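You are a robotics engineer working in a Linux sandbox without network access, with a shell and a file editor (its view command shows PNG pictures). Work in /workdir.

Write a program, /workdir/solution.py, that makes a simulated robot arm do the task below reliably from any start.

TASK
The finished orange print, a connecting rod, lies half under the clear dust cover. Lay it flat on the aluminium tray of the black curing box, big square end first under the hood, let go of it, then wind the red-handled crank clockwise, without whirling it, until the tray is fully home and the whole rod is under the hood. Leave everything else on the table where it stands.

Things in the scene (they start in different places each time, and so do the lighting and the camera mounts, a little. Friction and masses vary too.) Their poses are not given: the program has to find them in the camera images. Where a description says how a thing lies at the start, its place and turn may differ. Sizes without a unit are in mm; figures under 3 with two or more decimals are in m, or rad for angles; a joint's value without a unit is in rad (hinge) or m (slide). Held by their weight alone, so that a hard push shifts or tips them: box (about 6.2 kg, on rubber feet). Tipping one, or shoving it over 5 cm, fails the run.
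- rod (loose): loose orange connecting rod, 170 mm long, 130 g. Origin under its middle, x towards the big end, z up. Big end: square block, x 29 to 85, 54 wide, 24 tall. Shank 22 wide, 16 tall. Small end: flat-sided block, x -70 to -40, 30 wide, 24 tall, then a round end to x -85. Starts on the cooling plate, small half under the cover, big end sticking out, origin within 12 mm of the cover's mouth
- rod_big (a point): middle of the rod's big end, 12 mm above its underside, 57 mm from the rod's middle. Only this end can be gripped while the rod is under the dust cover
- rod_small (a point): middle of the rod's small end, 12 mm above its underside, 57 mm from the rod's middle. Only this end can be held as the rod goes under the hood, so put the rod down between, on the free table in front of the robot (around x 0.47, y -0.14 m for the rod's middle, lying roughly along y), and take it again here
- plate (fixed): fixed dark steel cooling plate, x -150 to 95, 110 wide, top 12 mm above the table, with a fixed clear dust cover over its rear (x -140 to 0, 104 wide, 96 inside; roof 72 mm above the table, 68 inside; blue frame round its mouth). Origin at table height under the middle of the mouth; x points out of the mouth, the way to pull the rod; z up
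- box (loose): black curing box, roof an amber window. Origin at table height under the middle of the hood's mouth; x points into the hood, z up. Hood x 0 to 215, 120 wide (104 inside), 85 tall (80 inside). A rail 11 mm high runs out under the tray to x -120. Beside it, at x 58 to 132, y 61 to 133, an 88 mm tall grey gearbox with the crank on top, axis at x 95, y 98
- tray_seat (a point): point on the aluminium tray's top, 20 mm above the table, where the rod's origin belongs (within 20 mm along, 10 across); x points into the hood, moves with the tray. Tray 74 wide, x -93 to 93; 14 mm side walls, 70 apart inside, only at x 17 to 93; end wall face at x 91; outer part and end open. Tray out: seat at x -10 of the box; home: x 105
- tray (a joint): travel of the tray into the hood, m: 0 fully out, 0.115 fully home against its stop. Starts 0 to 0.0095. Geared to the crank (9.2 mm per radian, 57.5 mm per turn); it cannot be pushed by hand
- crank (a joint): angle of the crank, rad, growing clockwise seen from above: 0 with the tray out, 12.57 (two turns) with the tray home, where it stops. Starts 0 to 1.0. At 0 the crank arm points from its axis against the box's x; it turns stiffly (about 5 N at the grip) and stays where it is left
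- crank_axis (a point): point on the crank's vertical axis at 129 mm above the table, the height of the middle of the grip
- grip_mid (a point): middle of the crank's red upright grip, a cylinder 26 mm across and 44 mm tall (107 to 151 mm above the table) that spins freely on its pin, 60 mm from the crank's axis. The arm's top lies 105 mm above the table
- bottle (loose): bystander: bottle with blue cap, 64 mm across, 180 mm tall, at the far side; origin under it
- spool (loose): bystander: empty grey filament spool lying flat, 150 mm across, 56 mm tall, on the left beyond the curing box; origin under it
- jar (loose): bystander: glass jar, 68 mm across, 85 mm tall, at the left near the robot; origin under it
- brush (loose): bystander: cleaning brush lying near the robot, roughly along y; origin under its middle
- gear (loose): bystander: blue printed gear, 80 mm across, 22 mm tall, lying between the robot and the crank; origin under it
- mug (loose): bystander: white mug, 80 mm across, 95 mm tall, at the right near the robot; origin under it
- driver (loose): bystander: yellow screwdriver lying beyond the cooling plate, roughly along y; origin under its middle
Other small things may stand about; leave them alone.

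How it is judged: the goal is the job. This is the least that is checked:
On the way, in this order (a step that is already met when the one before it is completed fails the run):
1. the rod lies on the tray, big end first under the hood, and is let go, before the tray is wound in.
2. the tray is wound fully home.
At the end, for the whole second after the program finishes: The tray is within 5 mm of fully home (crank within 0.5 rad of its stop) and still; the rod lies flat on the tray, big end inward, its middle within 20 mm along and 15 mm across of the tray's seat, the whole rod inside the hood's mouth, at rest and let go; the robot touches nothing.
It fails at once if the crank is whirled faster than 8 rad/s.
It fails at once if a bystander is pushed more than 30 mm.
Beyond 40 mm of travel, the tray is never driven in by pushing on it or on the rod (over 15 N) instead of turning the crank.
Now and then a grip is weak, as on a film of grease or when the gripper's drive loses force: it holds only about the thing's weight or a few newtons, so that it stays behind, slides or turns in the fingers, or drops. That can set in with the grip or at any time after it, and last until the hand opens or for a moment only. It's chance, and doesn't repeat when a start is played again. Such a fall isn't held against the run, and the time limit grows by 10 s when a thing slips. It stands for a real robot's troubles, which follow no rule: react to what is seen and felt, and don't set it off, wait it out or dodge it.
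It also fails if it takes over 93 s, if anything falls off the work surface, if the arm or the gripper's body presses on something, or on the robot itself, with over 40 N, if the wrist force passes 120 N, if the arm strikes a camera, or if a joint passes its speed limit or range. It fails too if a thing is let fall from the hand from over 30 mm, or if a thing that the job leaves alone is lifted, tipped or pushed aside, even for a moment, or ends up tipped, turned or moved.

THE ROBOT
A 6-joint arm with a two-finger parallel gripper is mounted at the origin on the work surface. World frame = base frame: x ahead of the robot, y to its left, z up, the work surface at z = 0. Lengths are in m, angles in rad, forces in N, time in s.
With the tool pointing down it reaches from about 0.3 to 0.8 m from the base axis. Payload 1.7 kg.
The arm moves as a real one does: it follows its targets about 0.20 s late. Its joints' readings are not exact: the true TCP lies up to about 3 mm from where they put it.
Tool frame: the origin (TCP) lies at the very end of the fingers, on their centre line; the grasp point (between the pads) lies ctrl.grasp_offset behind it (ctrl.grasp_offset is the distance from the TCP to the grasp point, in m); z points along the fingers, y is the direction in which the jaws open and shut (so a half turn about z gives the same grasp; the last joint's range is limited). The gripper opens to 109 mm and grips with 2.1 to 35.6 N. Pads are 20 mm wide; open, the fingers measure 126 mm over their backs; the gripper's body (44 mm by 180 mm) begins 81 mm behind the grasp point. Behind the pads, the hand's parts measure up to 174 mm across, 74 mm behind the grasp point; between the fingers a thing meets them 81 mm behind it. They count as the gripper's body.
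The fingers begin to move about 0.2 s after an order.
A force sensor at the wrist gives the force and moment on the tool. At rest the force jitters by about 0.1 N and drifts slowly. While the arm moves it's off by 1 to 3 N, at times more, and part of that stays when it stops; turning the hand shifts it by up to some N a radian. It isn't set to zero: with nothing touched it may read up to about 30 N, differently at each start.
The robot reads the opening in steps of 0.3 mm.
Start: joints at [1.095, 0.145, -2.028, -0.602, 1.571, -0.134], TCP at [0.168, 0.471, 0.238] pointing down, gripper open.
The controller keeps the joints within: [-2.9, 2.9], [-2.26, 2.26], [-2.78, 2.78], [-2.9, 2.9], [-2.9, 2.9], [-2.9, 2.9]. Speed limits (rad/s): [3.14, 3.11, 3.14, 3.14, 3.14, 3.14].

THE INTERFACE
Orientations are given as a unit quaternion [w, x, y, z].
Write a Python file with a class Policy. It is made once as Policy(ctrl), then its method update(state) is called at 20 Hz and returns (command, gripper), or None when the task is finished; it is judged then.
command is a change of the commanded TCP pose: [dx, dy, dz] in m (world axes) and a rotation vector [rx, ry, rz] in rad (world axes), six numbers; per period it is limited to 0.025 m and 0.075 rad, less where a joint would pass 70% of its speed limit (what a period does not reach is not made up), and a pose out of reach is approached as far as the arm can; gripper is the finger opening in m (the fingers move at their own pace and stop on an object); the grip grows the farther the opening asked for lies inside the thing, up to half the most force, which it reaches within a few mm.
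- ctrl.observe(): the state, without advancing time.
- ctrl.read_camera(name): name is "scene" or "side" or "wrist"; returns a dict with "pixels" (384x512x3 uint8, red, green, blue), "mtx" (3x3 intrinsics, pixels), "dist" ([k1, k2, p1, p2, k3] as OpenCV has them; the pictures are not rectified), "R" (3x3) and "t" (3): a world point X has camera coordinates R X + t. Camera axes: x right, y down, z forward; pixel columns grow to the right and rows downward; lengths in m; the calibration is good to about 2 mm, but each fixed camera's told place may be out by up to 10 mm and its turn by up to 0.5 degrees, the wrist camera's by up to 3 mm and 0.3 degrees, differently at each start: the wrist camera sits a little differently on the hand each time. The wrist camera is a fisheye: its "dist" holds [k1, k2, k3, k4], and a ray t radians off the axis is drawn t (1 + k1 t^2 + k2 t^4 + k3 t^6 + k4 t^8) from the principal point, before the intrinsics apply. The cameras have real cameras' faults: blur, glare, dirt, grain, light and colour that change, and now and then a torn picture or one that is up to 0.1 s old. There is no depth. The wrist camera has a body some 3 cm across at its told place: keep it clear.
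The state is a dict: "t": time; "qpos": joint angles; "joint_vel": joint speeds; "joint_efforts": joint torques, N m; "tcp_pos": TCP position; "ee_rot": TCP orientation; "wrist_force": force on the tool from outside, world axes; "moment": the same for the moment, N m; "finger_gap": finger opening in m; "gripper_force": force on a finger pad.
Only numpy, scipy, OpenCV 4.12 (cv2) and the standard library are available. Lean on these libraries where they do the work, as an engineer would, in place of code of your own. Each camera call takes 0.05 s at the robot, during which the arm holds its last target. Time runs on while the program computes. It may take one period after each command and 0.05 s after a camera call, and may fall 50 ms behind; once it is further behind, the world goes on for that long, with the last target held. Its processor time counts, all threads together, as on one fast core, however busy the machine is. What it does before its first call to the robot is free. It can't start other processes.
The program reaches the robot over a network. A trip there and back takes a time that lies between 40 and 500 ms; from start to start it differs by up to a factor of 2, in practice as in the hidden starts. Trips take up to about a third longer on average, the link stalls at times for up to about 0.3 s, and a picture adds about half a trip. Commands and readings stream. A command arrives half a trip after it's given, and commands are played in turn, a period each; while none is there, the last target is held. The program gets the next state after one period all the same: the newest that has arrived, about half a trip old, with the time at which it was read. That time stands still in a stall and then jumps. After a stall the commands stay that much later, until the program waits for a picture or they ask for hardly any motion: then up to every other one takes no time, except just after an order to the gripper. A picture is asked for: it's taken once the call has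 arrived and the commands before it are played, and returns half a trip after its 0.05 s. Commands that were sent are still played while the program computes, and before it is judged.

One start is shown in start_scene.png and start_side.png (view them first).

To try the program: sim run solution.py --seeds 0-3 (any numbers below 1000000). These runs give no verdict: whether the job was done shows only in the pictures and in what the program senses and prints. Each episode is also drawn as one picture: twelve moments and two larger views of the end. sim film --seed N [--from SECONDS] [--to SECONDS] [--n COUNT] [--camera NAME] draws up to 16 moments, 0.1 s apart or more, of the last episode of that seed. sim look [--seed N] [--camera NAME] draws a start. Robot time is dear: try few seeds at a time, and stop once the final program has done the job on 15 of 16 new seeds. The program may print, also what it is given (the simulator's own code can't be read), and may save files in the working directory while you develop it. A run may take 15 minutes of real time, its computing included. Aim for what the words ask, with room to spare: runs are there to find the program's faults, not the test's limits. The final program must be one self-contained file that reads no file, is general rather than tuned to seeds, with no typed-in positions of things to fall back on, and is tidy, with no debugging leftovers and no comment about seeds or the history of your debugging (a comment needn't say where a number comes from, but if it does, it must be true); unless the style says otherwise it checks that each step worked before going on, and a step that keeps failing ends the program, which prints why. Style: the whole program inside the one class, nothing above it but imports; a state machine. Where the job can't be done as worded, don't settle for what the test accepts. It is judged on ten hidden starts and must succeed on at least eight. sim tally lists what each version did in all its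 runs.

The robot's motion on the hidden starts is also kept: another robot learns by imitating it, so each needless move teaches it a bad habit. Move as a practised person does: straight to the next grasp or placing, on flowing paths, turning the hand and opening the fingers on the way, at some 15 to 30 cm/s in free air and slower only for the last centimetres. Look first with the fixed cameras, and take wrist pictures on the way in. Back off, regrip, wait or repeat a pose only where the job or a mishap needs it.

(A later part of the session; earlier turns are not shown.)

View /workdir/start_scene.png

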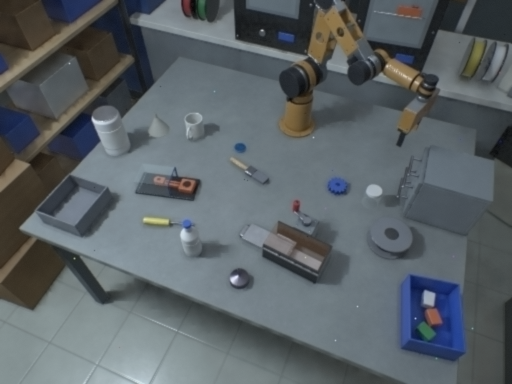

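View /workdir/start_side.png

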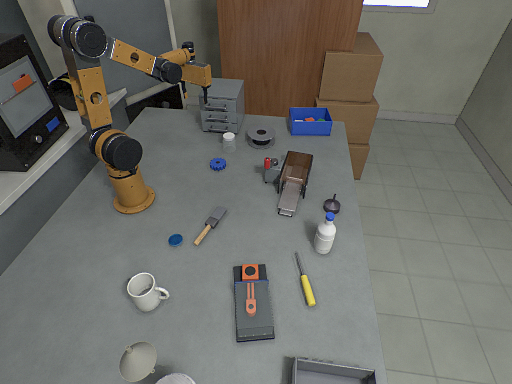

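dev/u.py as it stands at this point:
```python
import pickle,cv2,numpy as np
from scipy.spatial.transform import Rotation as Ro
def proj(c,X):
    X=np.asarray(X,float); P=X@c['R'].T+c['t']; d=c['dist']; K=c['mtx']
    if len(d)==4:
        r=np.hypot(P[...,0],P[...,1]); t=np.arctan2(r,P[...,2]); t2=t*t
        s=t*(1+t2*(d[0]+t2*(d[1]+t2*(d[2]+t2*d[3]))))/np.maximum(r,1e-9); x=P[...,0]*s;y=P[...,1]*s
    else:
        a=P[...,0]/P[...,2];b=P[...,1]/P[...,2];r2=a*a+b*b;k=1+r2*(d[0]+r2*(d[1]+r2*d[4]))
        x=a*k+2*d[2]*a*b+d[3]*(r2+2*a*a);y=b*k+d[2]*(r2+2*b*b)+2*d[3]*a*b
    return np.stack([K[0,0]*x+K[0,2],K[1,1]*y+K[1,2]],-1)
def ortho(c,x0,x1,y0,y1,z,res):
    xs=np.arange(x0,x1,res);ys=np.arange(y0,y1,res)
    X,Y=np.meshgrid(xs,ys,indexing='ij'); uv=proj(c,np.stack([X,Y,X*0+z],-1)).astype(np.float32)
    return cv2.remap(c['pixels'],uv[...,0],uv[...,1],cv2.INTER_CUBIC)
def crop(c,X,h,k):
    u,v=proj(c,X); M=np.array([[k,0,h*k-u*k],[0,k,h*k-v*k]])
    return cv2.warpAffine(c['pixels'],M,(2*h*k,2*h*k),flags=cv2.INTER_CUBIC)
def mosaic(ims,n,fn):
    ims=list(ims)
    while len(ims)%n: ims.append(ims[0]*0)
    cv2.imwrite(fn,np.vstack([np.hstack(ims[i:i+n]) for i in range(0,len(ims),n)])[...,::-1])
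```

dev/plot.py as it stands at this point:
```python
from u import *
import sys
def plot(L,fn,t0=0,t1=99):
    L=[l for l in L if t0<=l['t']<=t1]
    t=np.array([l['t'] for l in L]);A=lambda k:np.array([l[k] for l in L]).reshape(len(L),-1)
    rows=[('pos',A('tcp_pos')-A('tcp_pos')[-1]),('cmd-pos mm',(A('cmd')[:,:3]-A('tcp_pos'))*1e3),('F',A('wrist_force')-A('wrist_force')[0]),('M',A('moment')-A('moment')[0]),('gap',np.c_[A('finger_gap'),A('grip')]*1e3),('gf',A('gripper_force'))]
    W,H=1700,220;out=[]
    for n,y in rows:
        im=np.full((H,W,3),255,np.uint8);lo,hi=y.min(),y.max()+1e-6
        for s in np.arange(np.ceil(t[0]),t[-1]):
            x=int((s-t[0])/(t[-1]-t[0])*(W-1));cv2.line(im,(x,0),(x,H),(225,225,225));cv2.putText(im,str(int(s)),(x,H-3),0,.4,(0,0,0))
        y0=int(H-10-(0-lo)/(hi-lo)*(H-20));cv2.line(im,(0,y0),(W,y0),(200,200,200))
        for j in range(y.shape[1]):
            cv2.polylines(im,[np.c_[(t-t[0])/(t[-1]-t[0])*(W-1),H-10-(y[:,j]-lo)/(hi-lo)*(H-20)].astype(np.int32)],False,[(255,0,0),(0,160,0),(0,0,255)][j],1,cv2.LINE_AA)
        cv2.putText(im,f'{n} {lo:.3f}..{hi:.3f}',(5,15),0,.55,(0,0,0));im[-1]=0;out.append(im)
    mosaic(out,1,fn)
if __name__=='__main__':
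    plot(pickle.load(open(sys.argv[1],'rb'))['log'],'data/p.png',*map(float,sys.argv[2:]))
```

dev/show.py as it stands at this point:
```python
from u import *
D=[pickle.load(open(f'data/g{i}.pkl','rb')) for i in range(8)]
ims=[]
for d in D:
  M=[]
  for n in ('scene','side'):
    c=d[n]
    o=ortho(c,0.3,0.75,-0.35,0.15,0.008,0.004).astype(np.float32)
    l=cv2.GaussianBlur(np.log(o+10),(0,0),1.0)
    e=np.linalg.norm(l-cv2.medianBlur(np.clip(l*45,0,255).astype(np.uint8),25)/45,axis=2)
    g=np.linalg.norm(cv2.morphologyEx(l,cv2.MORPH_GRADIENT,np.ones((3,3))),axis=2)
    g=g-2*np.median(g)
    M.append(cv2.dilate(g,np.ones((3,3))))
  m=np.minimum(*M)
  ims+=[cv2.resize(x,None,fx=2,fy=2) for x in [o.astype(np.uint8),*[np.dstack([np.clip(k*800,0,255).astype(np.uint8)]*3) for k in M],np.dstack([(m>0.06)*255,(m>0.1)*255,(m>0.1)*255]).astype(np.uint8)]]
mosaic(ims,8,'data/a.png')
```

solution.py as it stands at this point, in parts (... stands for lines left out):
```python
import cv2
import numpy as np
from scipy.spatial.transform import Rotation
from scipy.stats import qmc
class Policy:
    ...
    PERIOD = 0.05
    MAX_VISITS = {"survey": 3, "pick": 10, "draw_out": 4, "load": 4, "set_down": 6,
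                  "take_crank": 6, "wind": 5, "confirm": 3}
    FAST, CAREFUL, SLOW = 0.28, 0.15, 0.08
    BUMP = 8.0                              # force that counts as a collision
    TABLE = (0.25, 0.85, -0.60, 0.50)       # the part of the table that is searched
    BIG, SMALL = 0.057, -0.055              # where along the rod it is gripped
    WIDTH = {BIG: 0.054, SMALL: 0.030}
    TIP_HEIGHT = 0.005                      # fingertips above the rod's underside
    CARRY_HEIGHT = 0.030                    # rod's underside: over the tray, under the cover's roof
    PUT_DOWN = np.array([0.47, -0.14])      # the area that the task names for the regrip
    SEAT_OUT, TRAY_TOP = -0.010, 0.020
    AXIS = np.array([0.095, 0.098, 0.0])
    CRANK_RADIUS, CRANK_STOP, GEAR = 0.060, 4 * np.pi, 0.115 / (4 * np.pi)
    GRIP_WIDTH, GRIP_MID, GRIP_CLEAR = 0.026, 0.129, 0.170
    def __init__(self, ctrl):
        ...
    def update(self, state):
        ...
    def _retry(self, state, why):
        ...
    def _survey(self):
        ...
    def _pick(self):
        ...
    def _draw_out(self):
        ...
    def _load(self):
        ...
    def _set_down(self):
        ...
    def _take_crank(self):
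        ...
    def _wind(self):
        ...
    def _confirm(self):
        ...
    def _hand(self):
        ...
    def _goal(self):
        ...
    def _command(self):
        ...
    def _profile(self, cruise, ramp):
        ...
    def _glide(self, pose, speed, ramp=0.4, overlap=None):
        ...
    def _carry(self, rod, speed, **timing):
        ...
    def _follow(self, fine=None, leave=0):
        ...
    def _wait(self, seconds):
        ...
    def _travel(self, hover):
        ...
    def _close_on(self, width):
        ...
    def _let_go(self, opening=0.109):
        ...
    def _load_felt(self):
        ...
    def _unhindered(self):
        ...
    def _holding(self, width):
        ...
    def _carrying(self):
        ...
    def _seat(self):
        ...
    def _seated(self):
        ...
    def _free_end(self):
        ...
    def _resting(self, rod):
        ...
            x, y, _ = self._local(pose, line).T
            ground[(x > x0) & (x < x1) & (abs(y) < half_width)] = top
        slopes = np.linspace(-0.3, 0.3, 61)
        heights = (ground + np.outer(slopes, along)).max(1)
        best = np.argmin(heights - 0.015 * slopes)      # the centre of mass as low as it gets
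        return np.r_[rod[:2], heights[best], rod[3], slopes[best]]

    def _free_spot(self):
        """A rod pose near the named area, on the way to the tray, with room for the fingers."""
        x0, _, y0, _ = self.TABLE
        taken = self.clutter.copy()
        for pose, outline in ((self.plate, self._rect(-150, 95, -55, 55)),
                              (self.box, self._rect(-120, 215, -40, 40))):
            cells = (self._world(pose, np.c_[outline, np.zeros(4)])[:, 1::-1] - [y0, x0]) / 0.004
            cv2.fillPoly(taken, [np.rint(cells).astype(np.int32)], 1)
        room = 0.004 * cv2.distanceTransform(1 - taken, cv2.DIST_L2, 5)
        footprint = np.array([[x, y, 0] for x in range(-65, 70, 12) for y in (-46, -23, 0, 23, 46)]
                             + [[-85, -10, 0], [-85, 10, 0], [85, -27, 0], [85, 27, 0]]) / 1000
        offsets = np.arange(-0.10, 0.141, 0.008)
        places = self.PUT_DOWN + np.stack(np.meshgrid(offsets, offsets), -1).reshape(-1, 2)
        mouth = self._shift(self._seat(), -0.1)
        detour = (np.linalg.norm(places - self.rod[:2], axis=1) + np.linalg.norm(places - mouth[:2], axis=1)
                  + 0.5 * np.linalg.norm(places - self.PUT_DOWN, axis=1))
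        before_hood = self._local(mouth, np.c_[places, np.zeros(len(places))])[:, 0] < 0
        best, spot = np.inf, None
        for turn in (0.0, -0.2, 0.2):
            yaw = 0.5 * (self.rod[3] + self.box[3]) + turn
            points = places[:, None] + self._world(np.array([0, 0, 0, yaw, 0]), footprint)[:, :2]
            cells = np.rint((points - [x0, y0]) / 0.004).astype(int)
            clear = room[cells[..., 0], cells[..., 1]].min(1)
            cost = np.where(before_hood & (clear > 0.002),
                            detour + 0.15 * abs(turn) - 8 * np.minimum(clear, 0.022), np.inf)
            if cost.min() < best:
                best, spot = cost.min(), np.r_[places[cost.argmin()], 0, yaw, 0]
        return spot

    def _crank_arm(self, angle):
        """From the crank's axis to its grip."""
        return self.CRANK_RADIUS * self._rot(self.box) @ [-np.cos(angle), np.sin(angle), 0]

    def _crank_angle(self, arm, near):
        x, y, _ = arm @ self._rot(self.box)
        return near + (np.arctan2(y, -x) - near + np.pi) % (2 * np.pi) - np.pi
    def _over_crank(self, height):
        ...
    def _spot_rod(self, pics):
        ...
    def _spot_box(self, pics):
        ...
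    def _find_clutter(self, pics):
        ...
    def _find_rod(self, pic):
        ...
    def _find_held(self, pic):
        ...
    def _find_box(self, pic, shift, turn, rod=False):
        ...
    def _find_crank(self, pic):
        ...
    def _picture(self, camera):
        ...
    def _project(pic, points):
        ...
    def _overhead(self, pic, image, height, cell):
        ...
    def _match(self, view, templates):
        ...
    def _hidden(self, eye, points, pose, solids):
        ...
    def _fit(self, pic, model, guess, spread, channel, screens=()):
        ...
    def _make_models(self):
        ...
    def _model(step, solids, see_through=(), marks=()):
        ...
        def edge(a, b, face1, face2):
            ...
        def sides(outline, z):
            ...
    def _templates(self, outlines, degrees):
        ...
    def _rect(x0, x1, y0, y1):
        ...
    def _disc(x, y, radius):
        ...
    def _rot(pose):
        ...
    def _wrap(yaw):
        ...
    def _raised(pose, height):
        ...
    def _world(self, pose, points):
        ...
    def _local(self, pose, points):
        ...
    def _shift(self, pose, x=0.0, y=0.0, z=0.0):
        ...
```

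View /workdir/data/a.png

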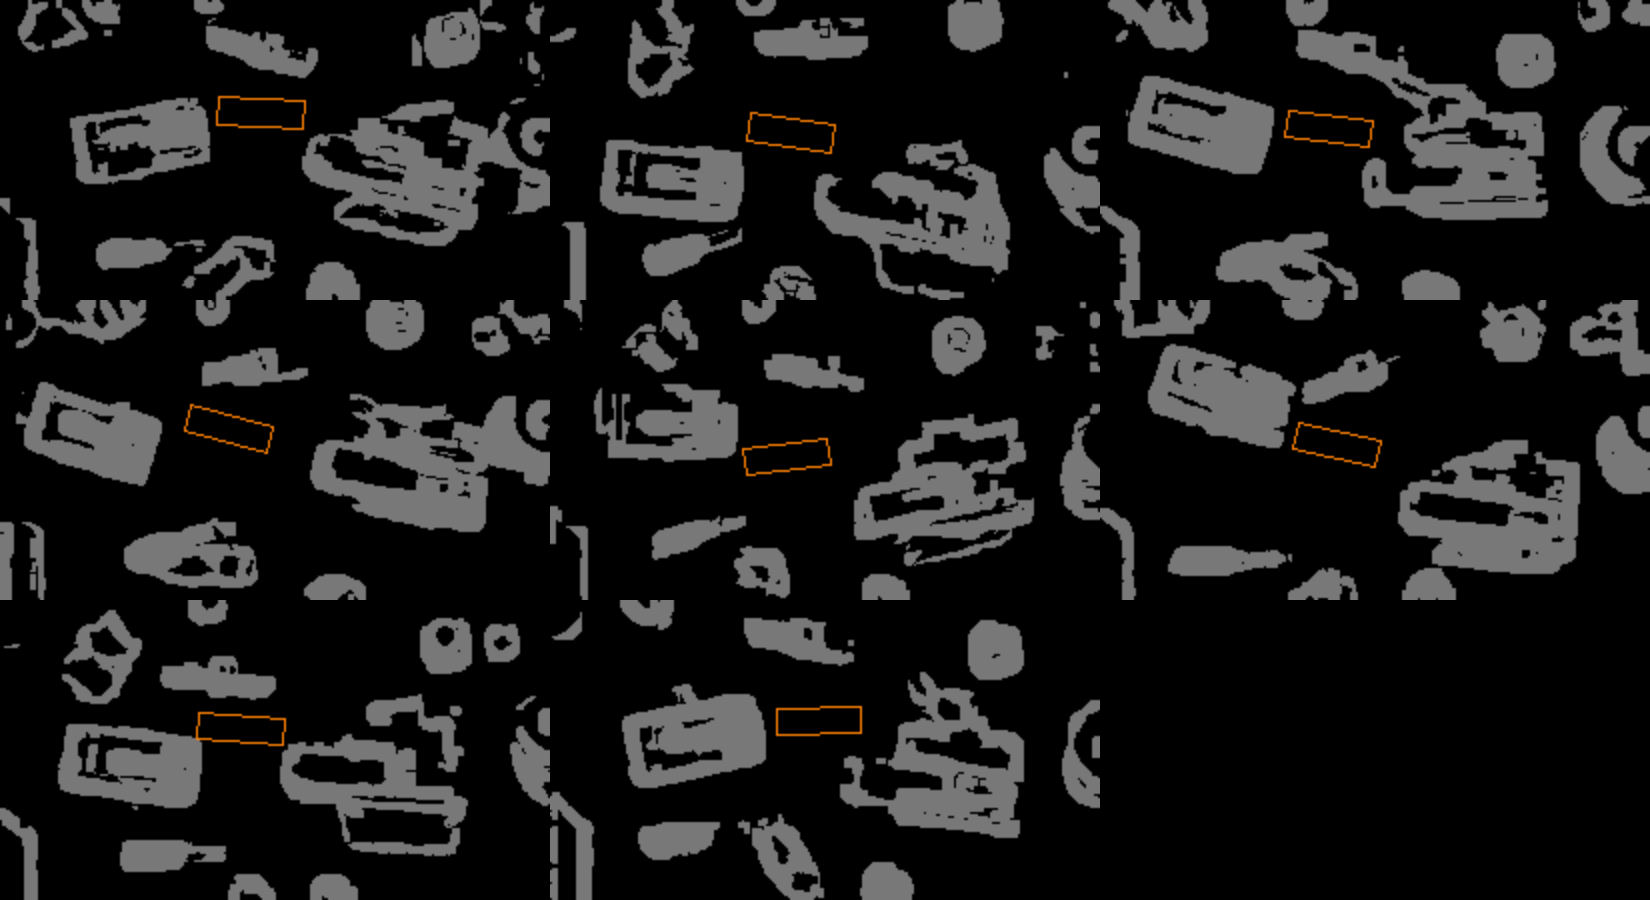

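```bash
cd /workdir; python3 - <<'E'
s=open('solution.py').read()
a=s.index('    def _free_spot'); b=s.index('    def _crank_arm')
s=s[:a]+'''    def _free_spot(self):
        """A rod pose near the named area, on the way to the tray, with room for the fingers.
        What the cameras see there may be a shadow, so only plate and box rule a place out."""
        corner = np.array(self.TABLE[::2])
        fixed = np.zeros_like(self.clutter)
        for pose, outline in ((self.plate, self._rect(-160, 105, -65, 65)),
                              (self.box, self._rect(-135, 215, -55, 55))):
            cells = (self._world(pose, np.c_[outline, np.zeros(4)])[:, :2] - corner) / 0.004
            cv2.fillPoly(fixed, [np.rint(cells[:, ::-1]).astype(np.int32)], 1)
        room = 0.004 * cv2.distanceTransform(1 - (fixed | self.clutter), cv2.DIST_L2, 5)
        footprint = np.array([[x, y, 0] for x in range(-65, 70, 12) for y in (-46, -23, 0, 23, 46)]
                             + [[-85, -10, 0], [-85, 10, 0], [85, -27, 0], [85, 27, 0]]) / 1000
        offsets = np.arange(-0.10, 0.141, 0.008)
        places = self.PUT_DOWN + np.stack(np.meshgrid(offsets, offsets), -1).reshape(-1, 2)
        mouth = self._shift(self._seat(), -0.1)
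        detour = (np.linalg.norm(places - self.rod[:2], axis=1) + np.linalg.norm(places - mouth[:2], axis=1)
                  + 0.5 * np.linalg.norm(places - self.PUT_DOWN, axis=1))
        detour[self._local(mouth, np.c_[places, np.zeros(len(places))])[:, 0] > 0] = np.inf
        best, spot = np.inf, None
        for turn in (0.0, -0.2, 0.2):
            yaw = 0.5 * (self.rod[3] + self.box[3]) + turn
            points = places[:, None] + self._world(np.array([0, 0, 0, yaw, 0]), footprint)[:, :2]
            cells = tuple(np.rint((points - corner) / 0.004).astype(int).T)
            cost = (detour + 0.15 * abs(turn) - 8 * np.minimum(room[cells].min(0), 0.022)
                    + 0.03 * self.clutter[cells].sum(0))
            cost[fixed[cells].any(0)] = np.inf
            if cost.min() < best:
                best, spot = cost.min(), np.r_[places[cost.argmin()], 0, yaw, 0]
        return spot

'''+s[b:]
open('solution.py','w').write(s)
E
cat > dev/wrap.txt <<'E'


import pickle, os, time
np.set_printoptions(suppress=True, linewidth=200, precision=4)
Base = Policy
class Policy(Base):
    INJECT = None
    def __init__(s, c):
        super().__init__(c); s.log=[]; s.pics=[]; s.last=None; s.fits=[]; s.msgs=[]; s.inj=0; s.t0=0
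    def _picture(s, n):
        p=super()._picture(n); s.pics.append({**{k:p[k] for k in ('pixels','R','t','mtx','dist')},'name':n,'tag':s.state,'time':s.now['t'],'hand':p.get('hand'),'gap':s.now['finger_gap']}); return p
    def _fit(s, pic, m, g, *a):
        r=super()._fit(pic,m,g,*a); n=([k for k,v in vars(s).items() if v is m]+['box'])[0]
        s.fits.append((len(s.pics)-1,s.state,s.now['t'],n,g.copy(),r[0].copy(),r[1])); return r
    def update(s, st):
        r=super().update(st)
        if s.state!=s.last: s.msgs.append(f"{s.state}@{st['t']:.1f}"); s.last=s.state; s.t0=st['t']
        if r is not None and s.INJECT: r=s.INJECT(st,r)
        s.log.append(dict(st,cmd=s.target.copy(),grip=s.opening,state=s.state,angle=s.angle,box=s.box))
        if r is None:
            print(' '.join(s.msgs)); print('angle-stop',round(s.angle-4*np.pi,3),'rod-seat',s._local(s._seat(),s.rod[:3]),'aim',round(s.aim,4))
            f=f'/workdir/data/r_{s.pics[0]["t"][0]*1e4%1e4:04.0f}.pkl'; print(f)
            pickle.dump(dict(log=s.log,pics=s.pics,fits=s.fits,mount=s.mount,plate=s.plate,box=s.box),open(f,'wb'))
        return r
E
cat > dev/go.sh <<'E'
cd /workdir; cat solution.py dev/wrap.txt $2 > dev/run.py; sim run dev/run.py --seeds $1 | grep -v drawn
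E
bash dev/go.sh 0-2
```

```text
seed 0: ran (39.96 s, 0.37 s of it while the program computed)
  peaks (forces smoothed over 0.04 s; joint_speed as a share of its limit): {'wrist_N': 36.59, 'joint_speed': 0.3}
  printed:
    15.4 s: the rod is not seated on the tray
    18.0 s: the wrist camera does not show the rod
    23.3 s: the crank slipped from the fingers or jammed
    29.4 s: the crank slipped from the fingers or jammed
    36.7 s: the rod is not seen on its seat under the hood
    37.5 s: the rod is not seen on its seat under the hood
    38.4 s: the rod is not seen on its seat under the hood
    Giving up in step 'confirm': the rod is not seen on its seat under the hood
    survey@0.0 pick@0.4 draw_out@5.6 pick@8.1 load@10.6 take_crank@13.9 pick@15.4 take_crank@18.9 wind@21.7 take_crank@23.3 wind@26.3 take_crank@29.4 wind@32.8 confirm@35.7
    angle-stop -0.085 rod-seat [0. 0. 0.] aim -0.0013
    /workdir/data/r_1356.pkl
seed 1: ran (37.73 s)
  peaks (forces smoothed over 0.04 s; joint_speed as a share of its limit): {'wrist_N': 50.71, 'joint_speed': 0.29}
  printed:
    12.2 s: the rod has slid or turned in the fingers
    22.0 s: the crank slipped from the fingers or jammed
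    25.0 s: the crank slipped from the fingers or jammed
    28.0 s: the crank slipped from the fingers or jammed
    31.2 s: the crank slipped from the fingers or jammed
    34.1 s: the crank slipped from the fingers or jammed
    Giving up in step 'wind': the crank slipped from the fingers or jammed
    survey@0.0 pick@0.4 draw_out@5.6 pick@8.1 load@10.6 set_down@12.2 pick@13.5 load@15.5 take_crank@18.0 wind@20.7 take_crank@22.0 wind@24.5 take_crank@25.0 wind@27.3 take_crank@28.0 wind@30.3 take_crank@31.2 wind@33.6 take_crank@34.1 wind@36.4
    angle-stop -11.124 rod-seat [-0.0139 -0.003   0.    ] aim 0.0015
    /workdir/data/r_1177.pkl
seed 2: ran (41.15 s, 0.05 s of it while the program computed)
  peaks (forces smoothed over 0.04 s; joint_speed as a share of its limit): {'wrist_N': 37.36, 'joint_speed': 0.25}
  printed:
    19.2 s: the crank slipped from the fingers or jammed
    23.0 s: the crank slipped from the fingers or jammed
    28.5 s: the crank slipped from the fingers or jammed
    32.9 s: the crank slipped from the fingers or jammed
    The rod is under the hood and the tray is home.
    survey@0.0 pick@0.5 draw_out@6.1 pick@8.9 load@11.5 take_crank@15.0 wind@17.9 take_crank@19.2 wind@21.9 take_crank@23.0 wind@25.7 take_crank@28.5 wind@31.5 take_crank@32.9 wind@35.9 confirm@38.7 done@39.7
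    angle-stop -0.096 rod-seat [-0.0022 -0.0026  0.    ] aim -0.001
    /workdir/data/r_1519.pkl
3 run
```

```bash
cd /workdir; cat > dev/fits.py <<'E'
import sys;from u import *
np.set_printoptions(suppress=True,linewidth=200,precision=1)
d=pickle.load(open(sys.argv[1],'rb'));t0,t1=map(float,sys.argv[2:4])
for i,s,t,n,g,p,m in d['fits']:
    if t0<=t<=t1: print(i,s,round(t,1),n,g*1e3,'->',p*1e3,round(m,2))
ims=[]
for i,c in enumerate(d['pics']):
    if c['name']=='wrist' and t0<=c['time']<=t1:
        im=cv2.resize(c['pixels'][40:260,156:376],None,fx=2,fy=2,interpolation=cv2.INTER_CUBIC); cv2.putText(im,f"{i} {c['tag']} {c['time']:.1f}",(5,20),0,.6,(255,255,0),2); ims.append(im)
mosaic(ims,4,'data/a.png')
E
python3 dev/fits.py data/r_1356.pkl 1 27; python3 dev/fits.py data/r_1177.pkl 10 13 ;python3 dev/fits.py data/r_1356.pkl 1 27 >/dev/null; python3 dev/plot.py data/r_1519.pkl 16 30
```

View /workdir/data/p.png

View /workdir/data/a.png

```text
2 pick 4.1 rod_model [ 511.1 -299.    12.  1702.4    0. ] -> [ 524.9 -302.6   15.  1709.5   -0. ] 0.96
2 pick 4.1 rod_model [ 524.9 -302.6   12.  1709.5    0. ] -> [ 524.9 -302.6   14.9 1709.5   -0. ] 0.96
2 pick 4.1 plate_model [ 524.9 -302.6    0.  1709.5    0. ] -> [ 530.2 -300.1    0.7 1752.2    0. ] 1.0
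3 draw_out 7.9 box [ 578.   138.4    0.  1324.4   -0. ] -> [ 591.1  131.8    0.3 1332.4   -0. ] 0.85
4 pick 9.1 rod_model [ 466.   -88.     0.  1516.9    0. ] -> [ 465.2  -88.5    1.1 1502.3   -0. ] 0.93
4 pick 9.1 rod_model [ 465.2  -88.5    0.  1502.3    0. ] -> [ 465.2  -88.5    1.1 1502.3   -0. ] 0.93
5 load 12.1 rod_model [ 564.3   28.9   32.7 1337.5   -2.1] -> [ 564.9   29.1   31.5 1352.1   41.8] 0.89
5 load 12.1 box [ 591.1  131.8    0.  1332.4   -0. ] -> [ 590.6  132.6    0.5 1328.7   -0. ] 0.68
6 take_crank 15.4 box [ 590.6  132.6    0.  1328.7   -0. ] -> [ 592.5  131.6    0.3 1336.7   -0. ] 0.74
6 take_crank 15.4 grip_model [464.5 222.1   0.    0.    0. ] -> [464.1 218.   -0.    0.    0. ] 1.0
6 take_crank 15.4 rod_model [ 589.6  128.7   20.  1328.7    0. ] -> [ 590.   128.5   21.7 1341.7    0. ] 0.66
6 take_crank 15.4 rod_model [ 590.   128.5   20.  1341.7    0. ] -> [ 590.1  128.5   21.7 1341.8    0. ] 0.65
6 take_crank 15.4 rod_model [ 590.   135.    20.  1361.4    0. ] -> [ 590.   128.6   21.8 1342.1   -0. ] 0.66
6 take_crank 15.4 rod_model [ 590.   128.6   20.  1342.1    0. ] -> [ 590.1  128.5   21.7 1341.9    0. ] 0.65
7 pick 17.1 rod_model [ 589.6  128.7   20.  1328.7    0. ] -> [ 589.7  128.6   21.9 1329.4   -0. ] 0.66
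7 pick 17.1 rod_model [ 589.7  128.6   20.  1329.4    0. ] -> [ 589.7  128.6   21.9 1329.4   -0. ] 0.66
7 pick 17.1 rod_model [ 335.  280.    0. 2618.    0.] -> [ 335.9  280.6    5.6 2619.4   -0. ] 0.31
7 pick 17.1 rod_model [ 335.9  280.6    0.  2619.4    0. ] -> [ 336.1  280.7    5.5 2623.4   -0. ] 0.31
9 pick 18.0 rod_model [ 580.   135.    12.  1361.4    0. ] -> [ 563.9  135.6   12.  1355.3   -0. ] 0.57
9 pick 18.0 rod_model [ 580.   135.    12.  1361.4    0. ] -> [ 582.5  143.6   12.  1316.     0. ] 0.94
10 pick 18.9 rod_model [ 573.2  139.6   20.  1335.6    0. ] -> [ 589.6  128.7   22.  1331.8   -0. ] 0.76
10 pick 18.9 rod_model [ 589.6  128.7   20.  1331.8    0. ] -> [ 589.6  128.7   22.  1331.7   -0. ] 0.71
11 take_crank 20.3 box [ 592.5  131.6    0.  1336.7   -0. ] -> [ 592.4  131.5    0.3 1335.1   -0. ] 0.78
11 take_crank 20.3 grip_model [464.9 221.4   0.    0.    0. ] -> [464. 218.  -0.   0.   0.] 1.0
11 take_crank 20.3 rod_model [ 589.6  128.7   20.  1331.7    0. ] -> [ 590.   128.4   21.5 1338.1    0. ] 0.69
11 take_crank 20.3 rod_model [ 590.   128.4   20.  1338.1    0. ] -> [ 590.1  128.4   21.5 1338.3    0. ] 0.69
12 take_crank 24.5 box [ 592.4  131.5    0.  1335.1   -0. ] -> [ 594.6  132.5    0.2 1351.1   -0. ] 0.74
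12 take_crank 24.5 grip_model [507.9 305.4   0.    0.    0. ] -> [503.  303.3  -0.    0.   -0. ] 1.0
5 load 12.2 rod_model [ 668.    18.4   32.6 1805.2   -0.5] -> [ 666.4   17.1   27.4 1812.4  107.4] 0.92
5 load 12.2 box [ 645.6  124.4    0.  1806.    -0. ] -> [ 644.8  125.     0.4 1795.6   -0. ] 0.7
```

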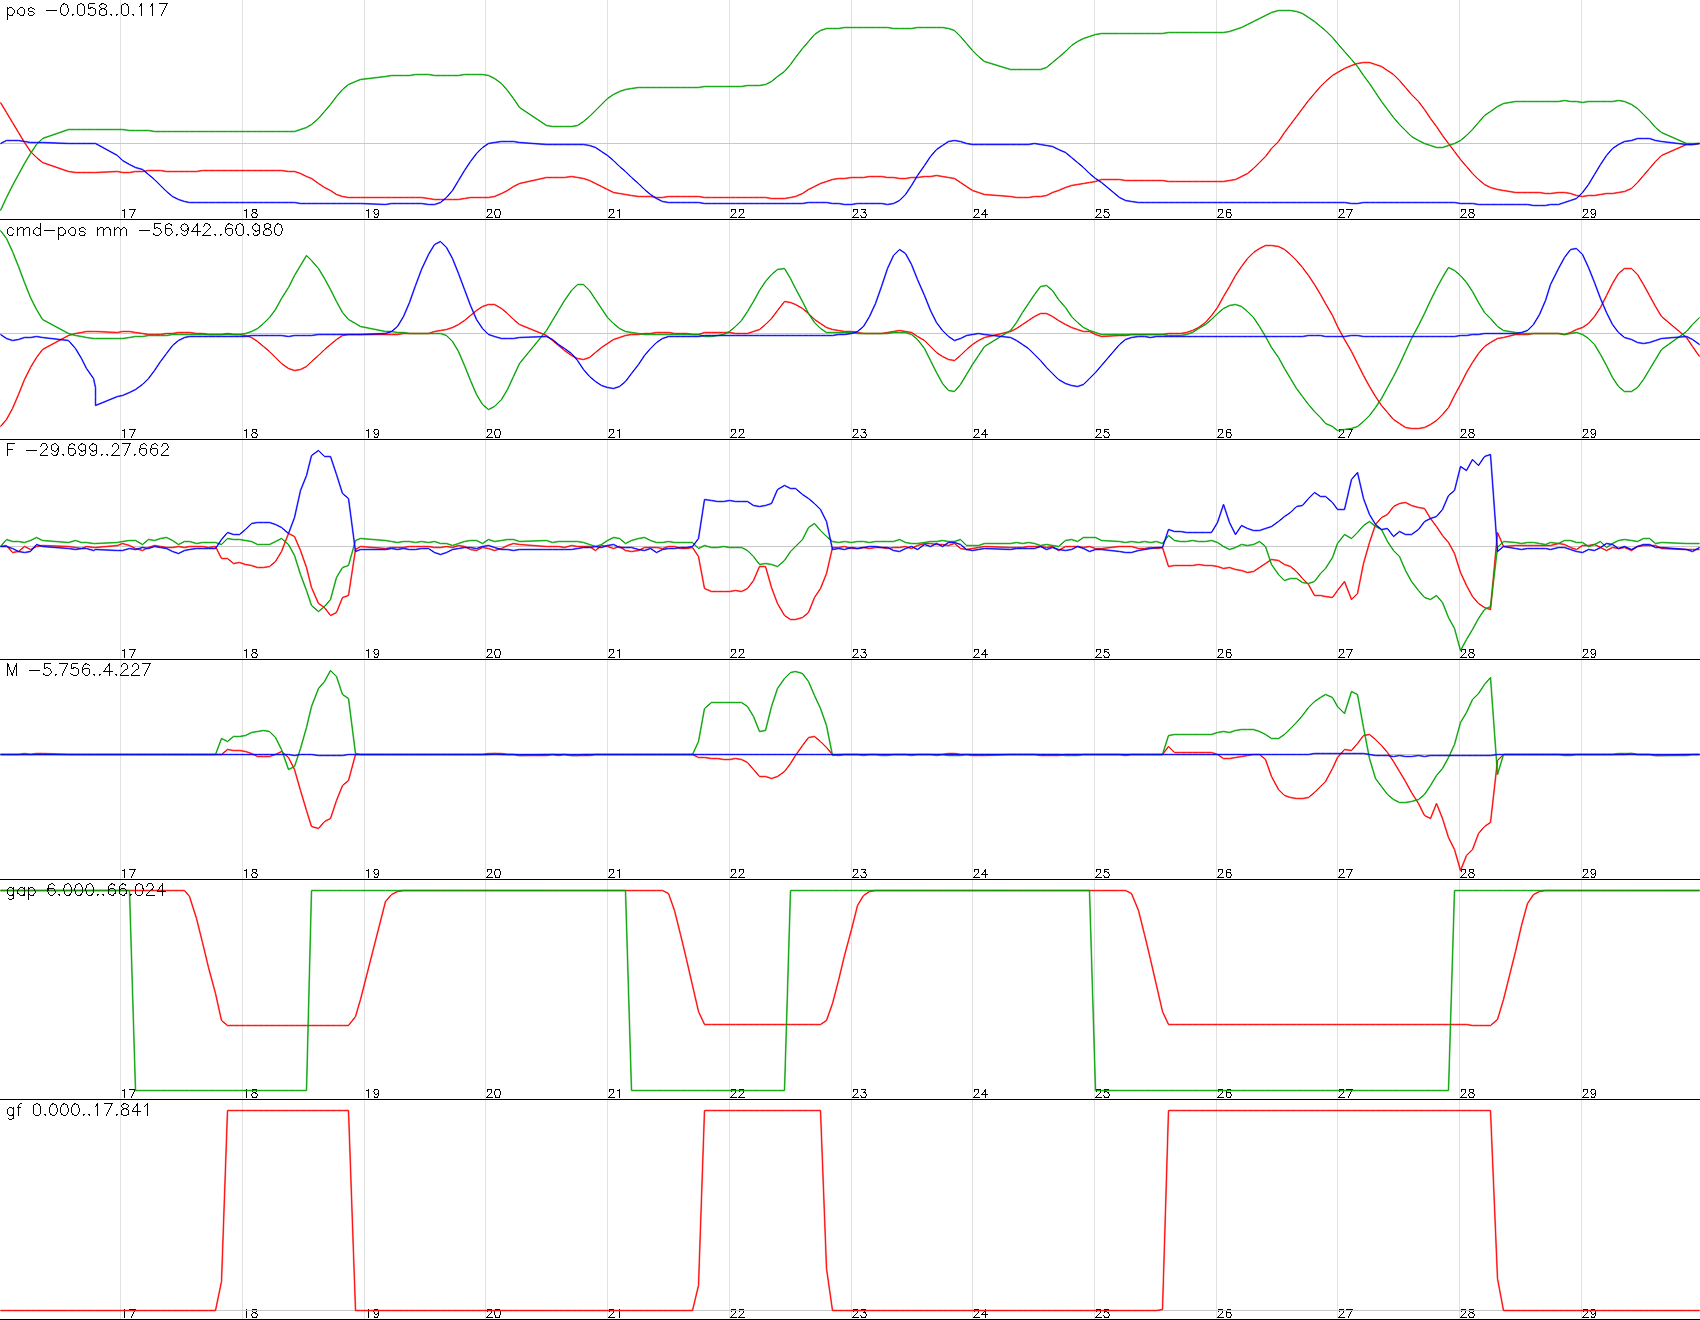

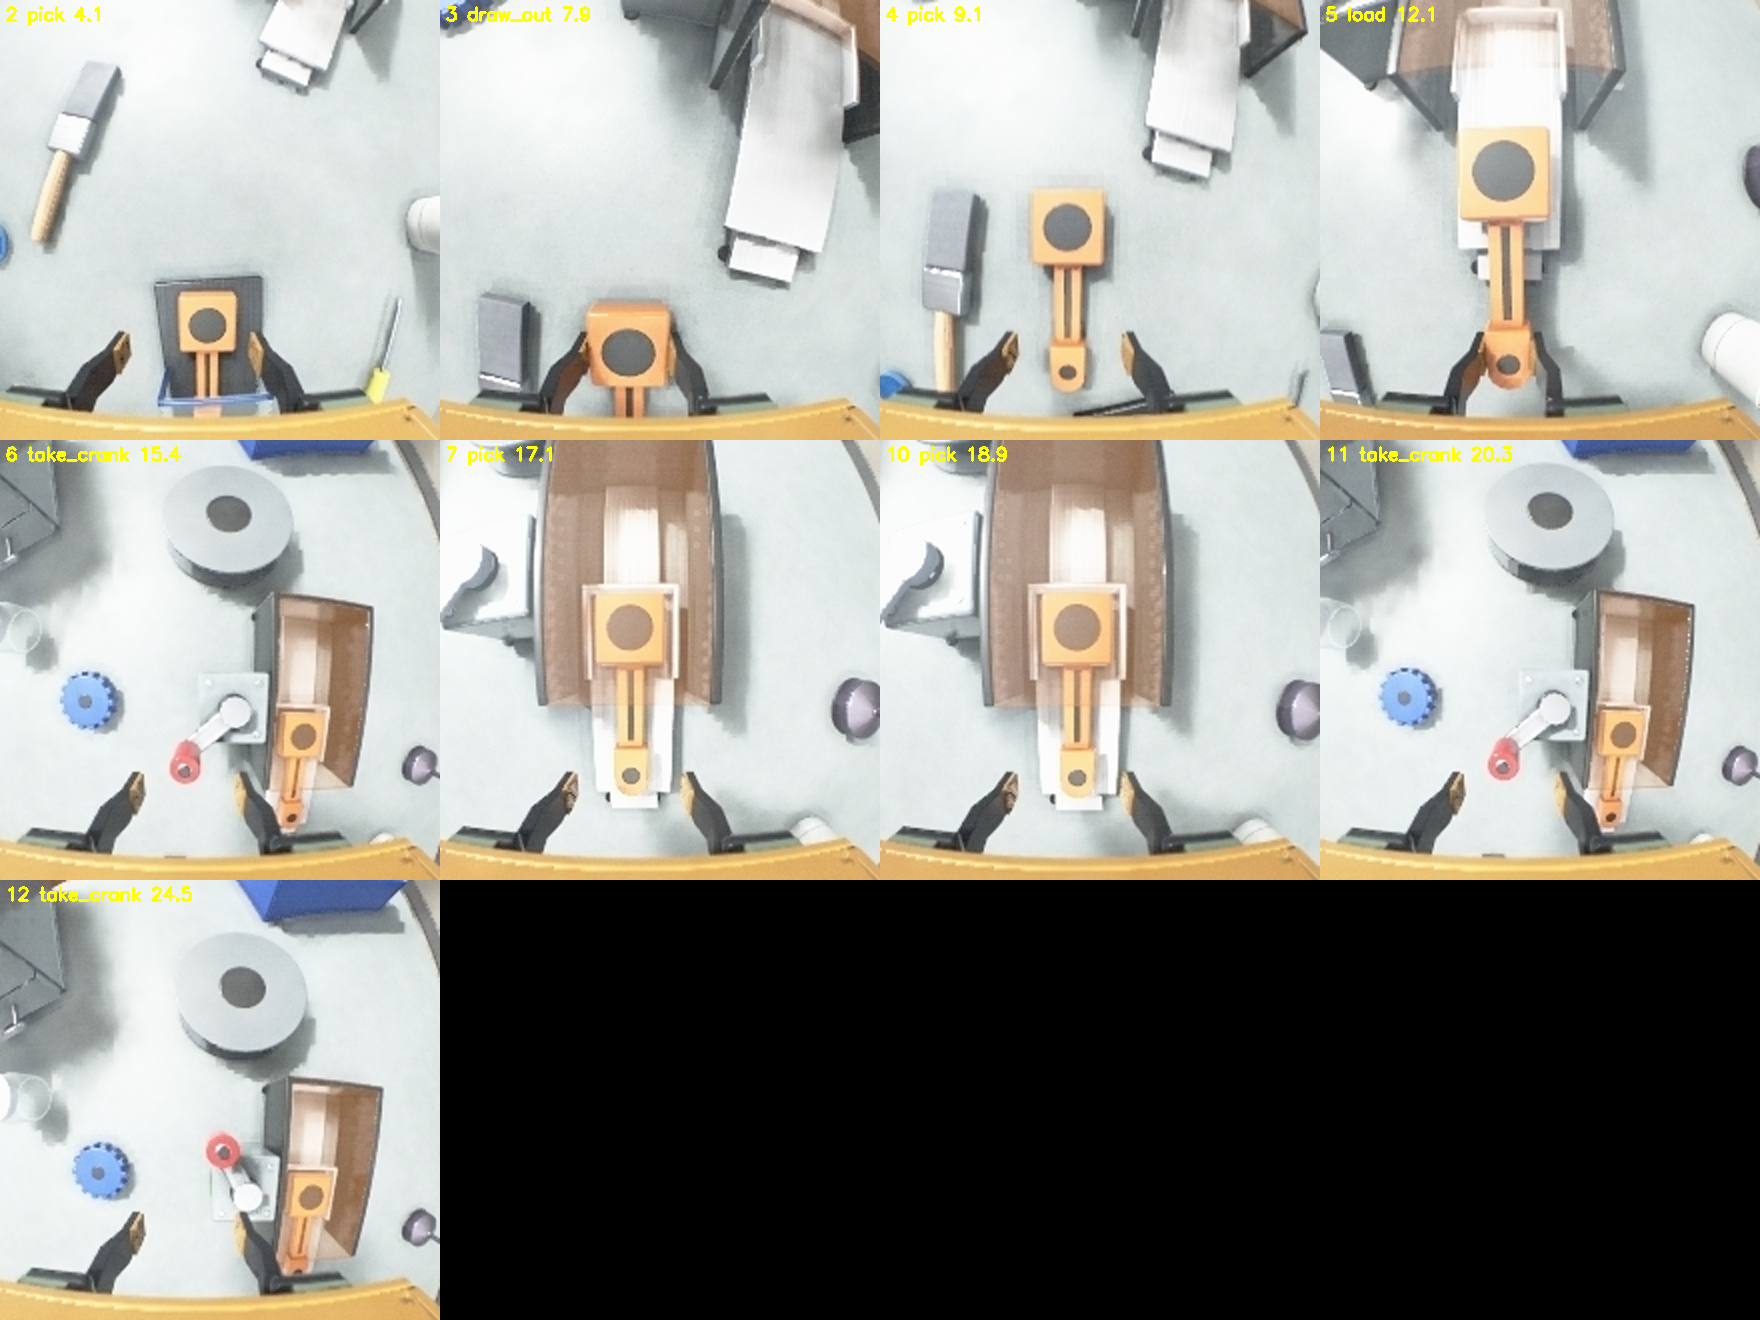

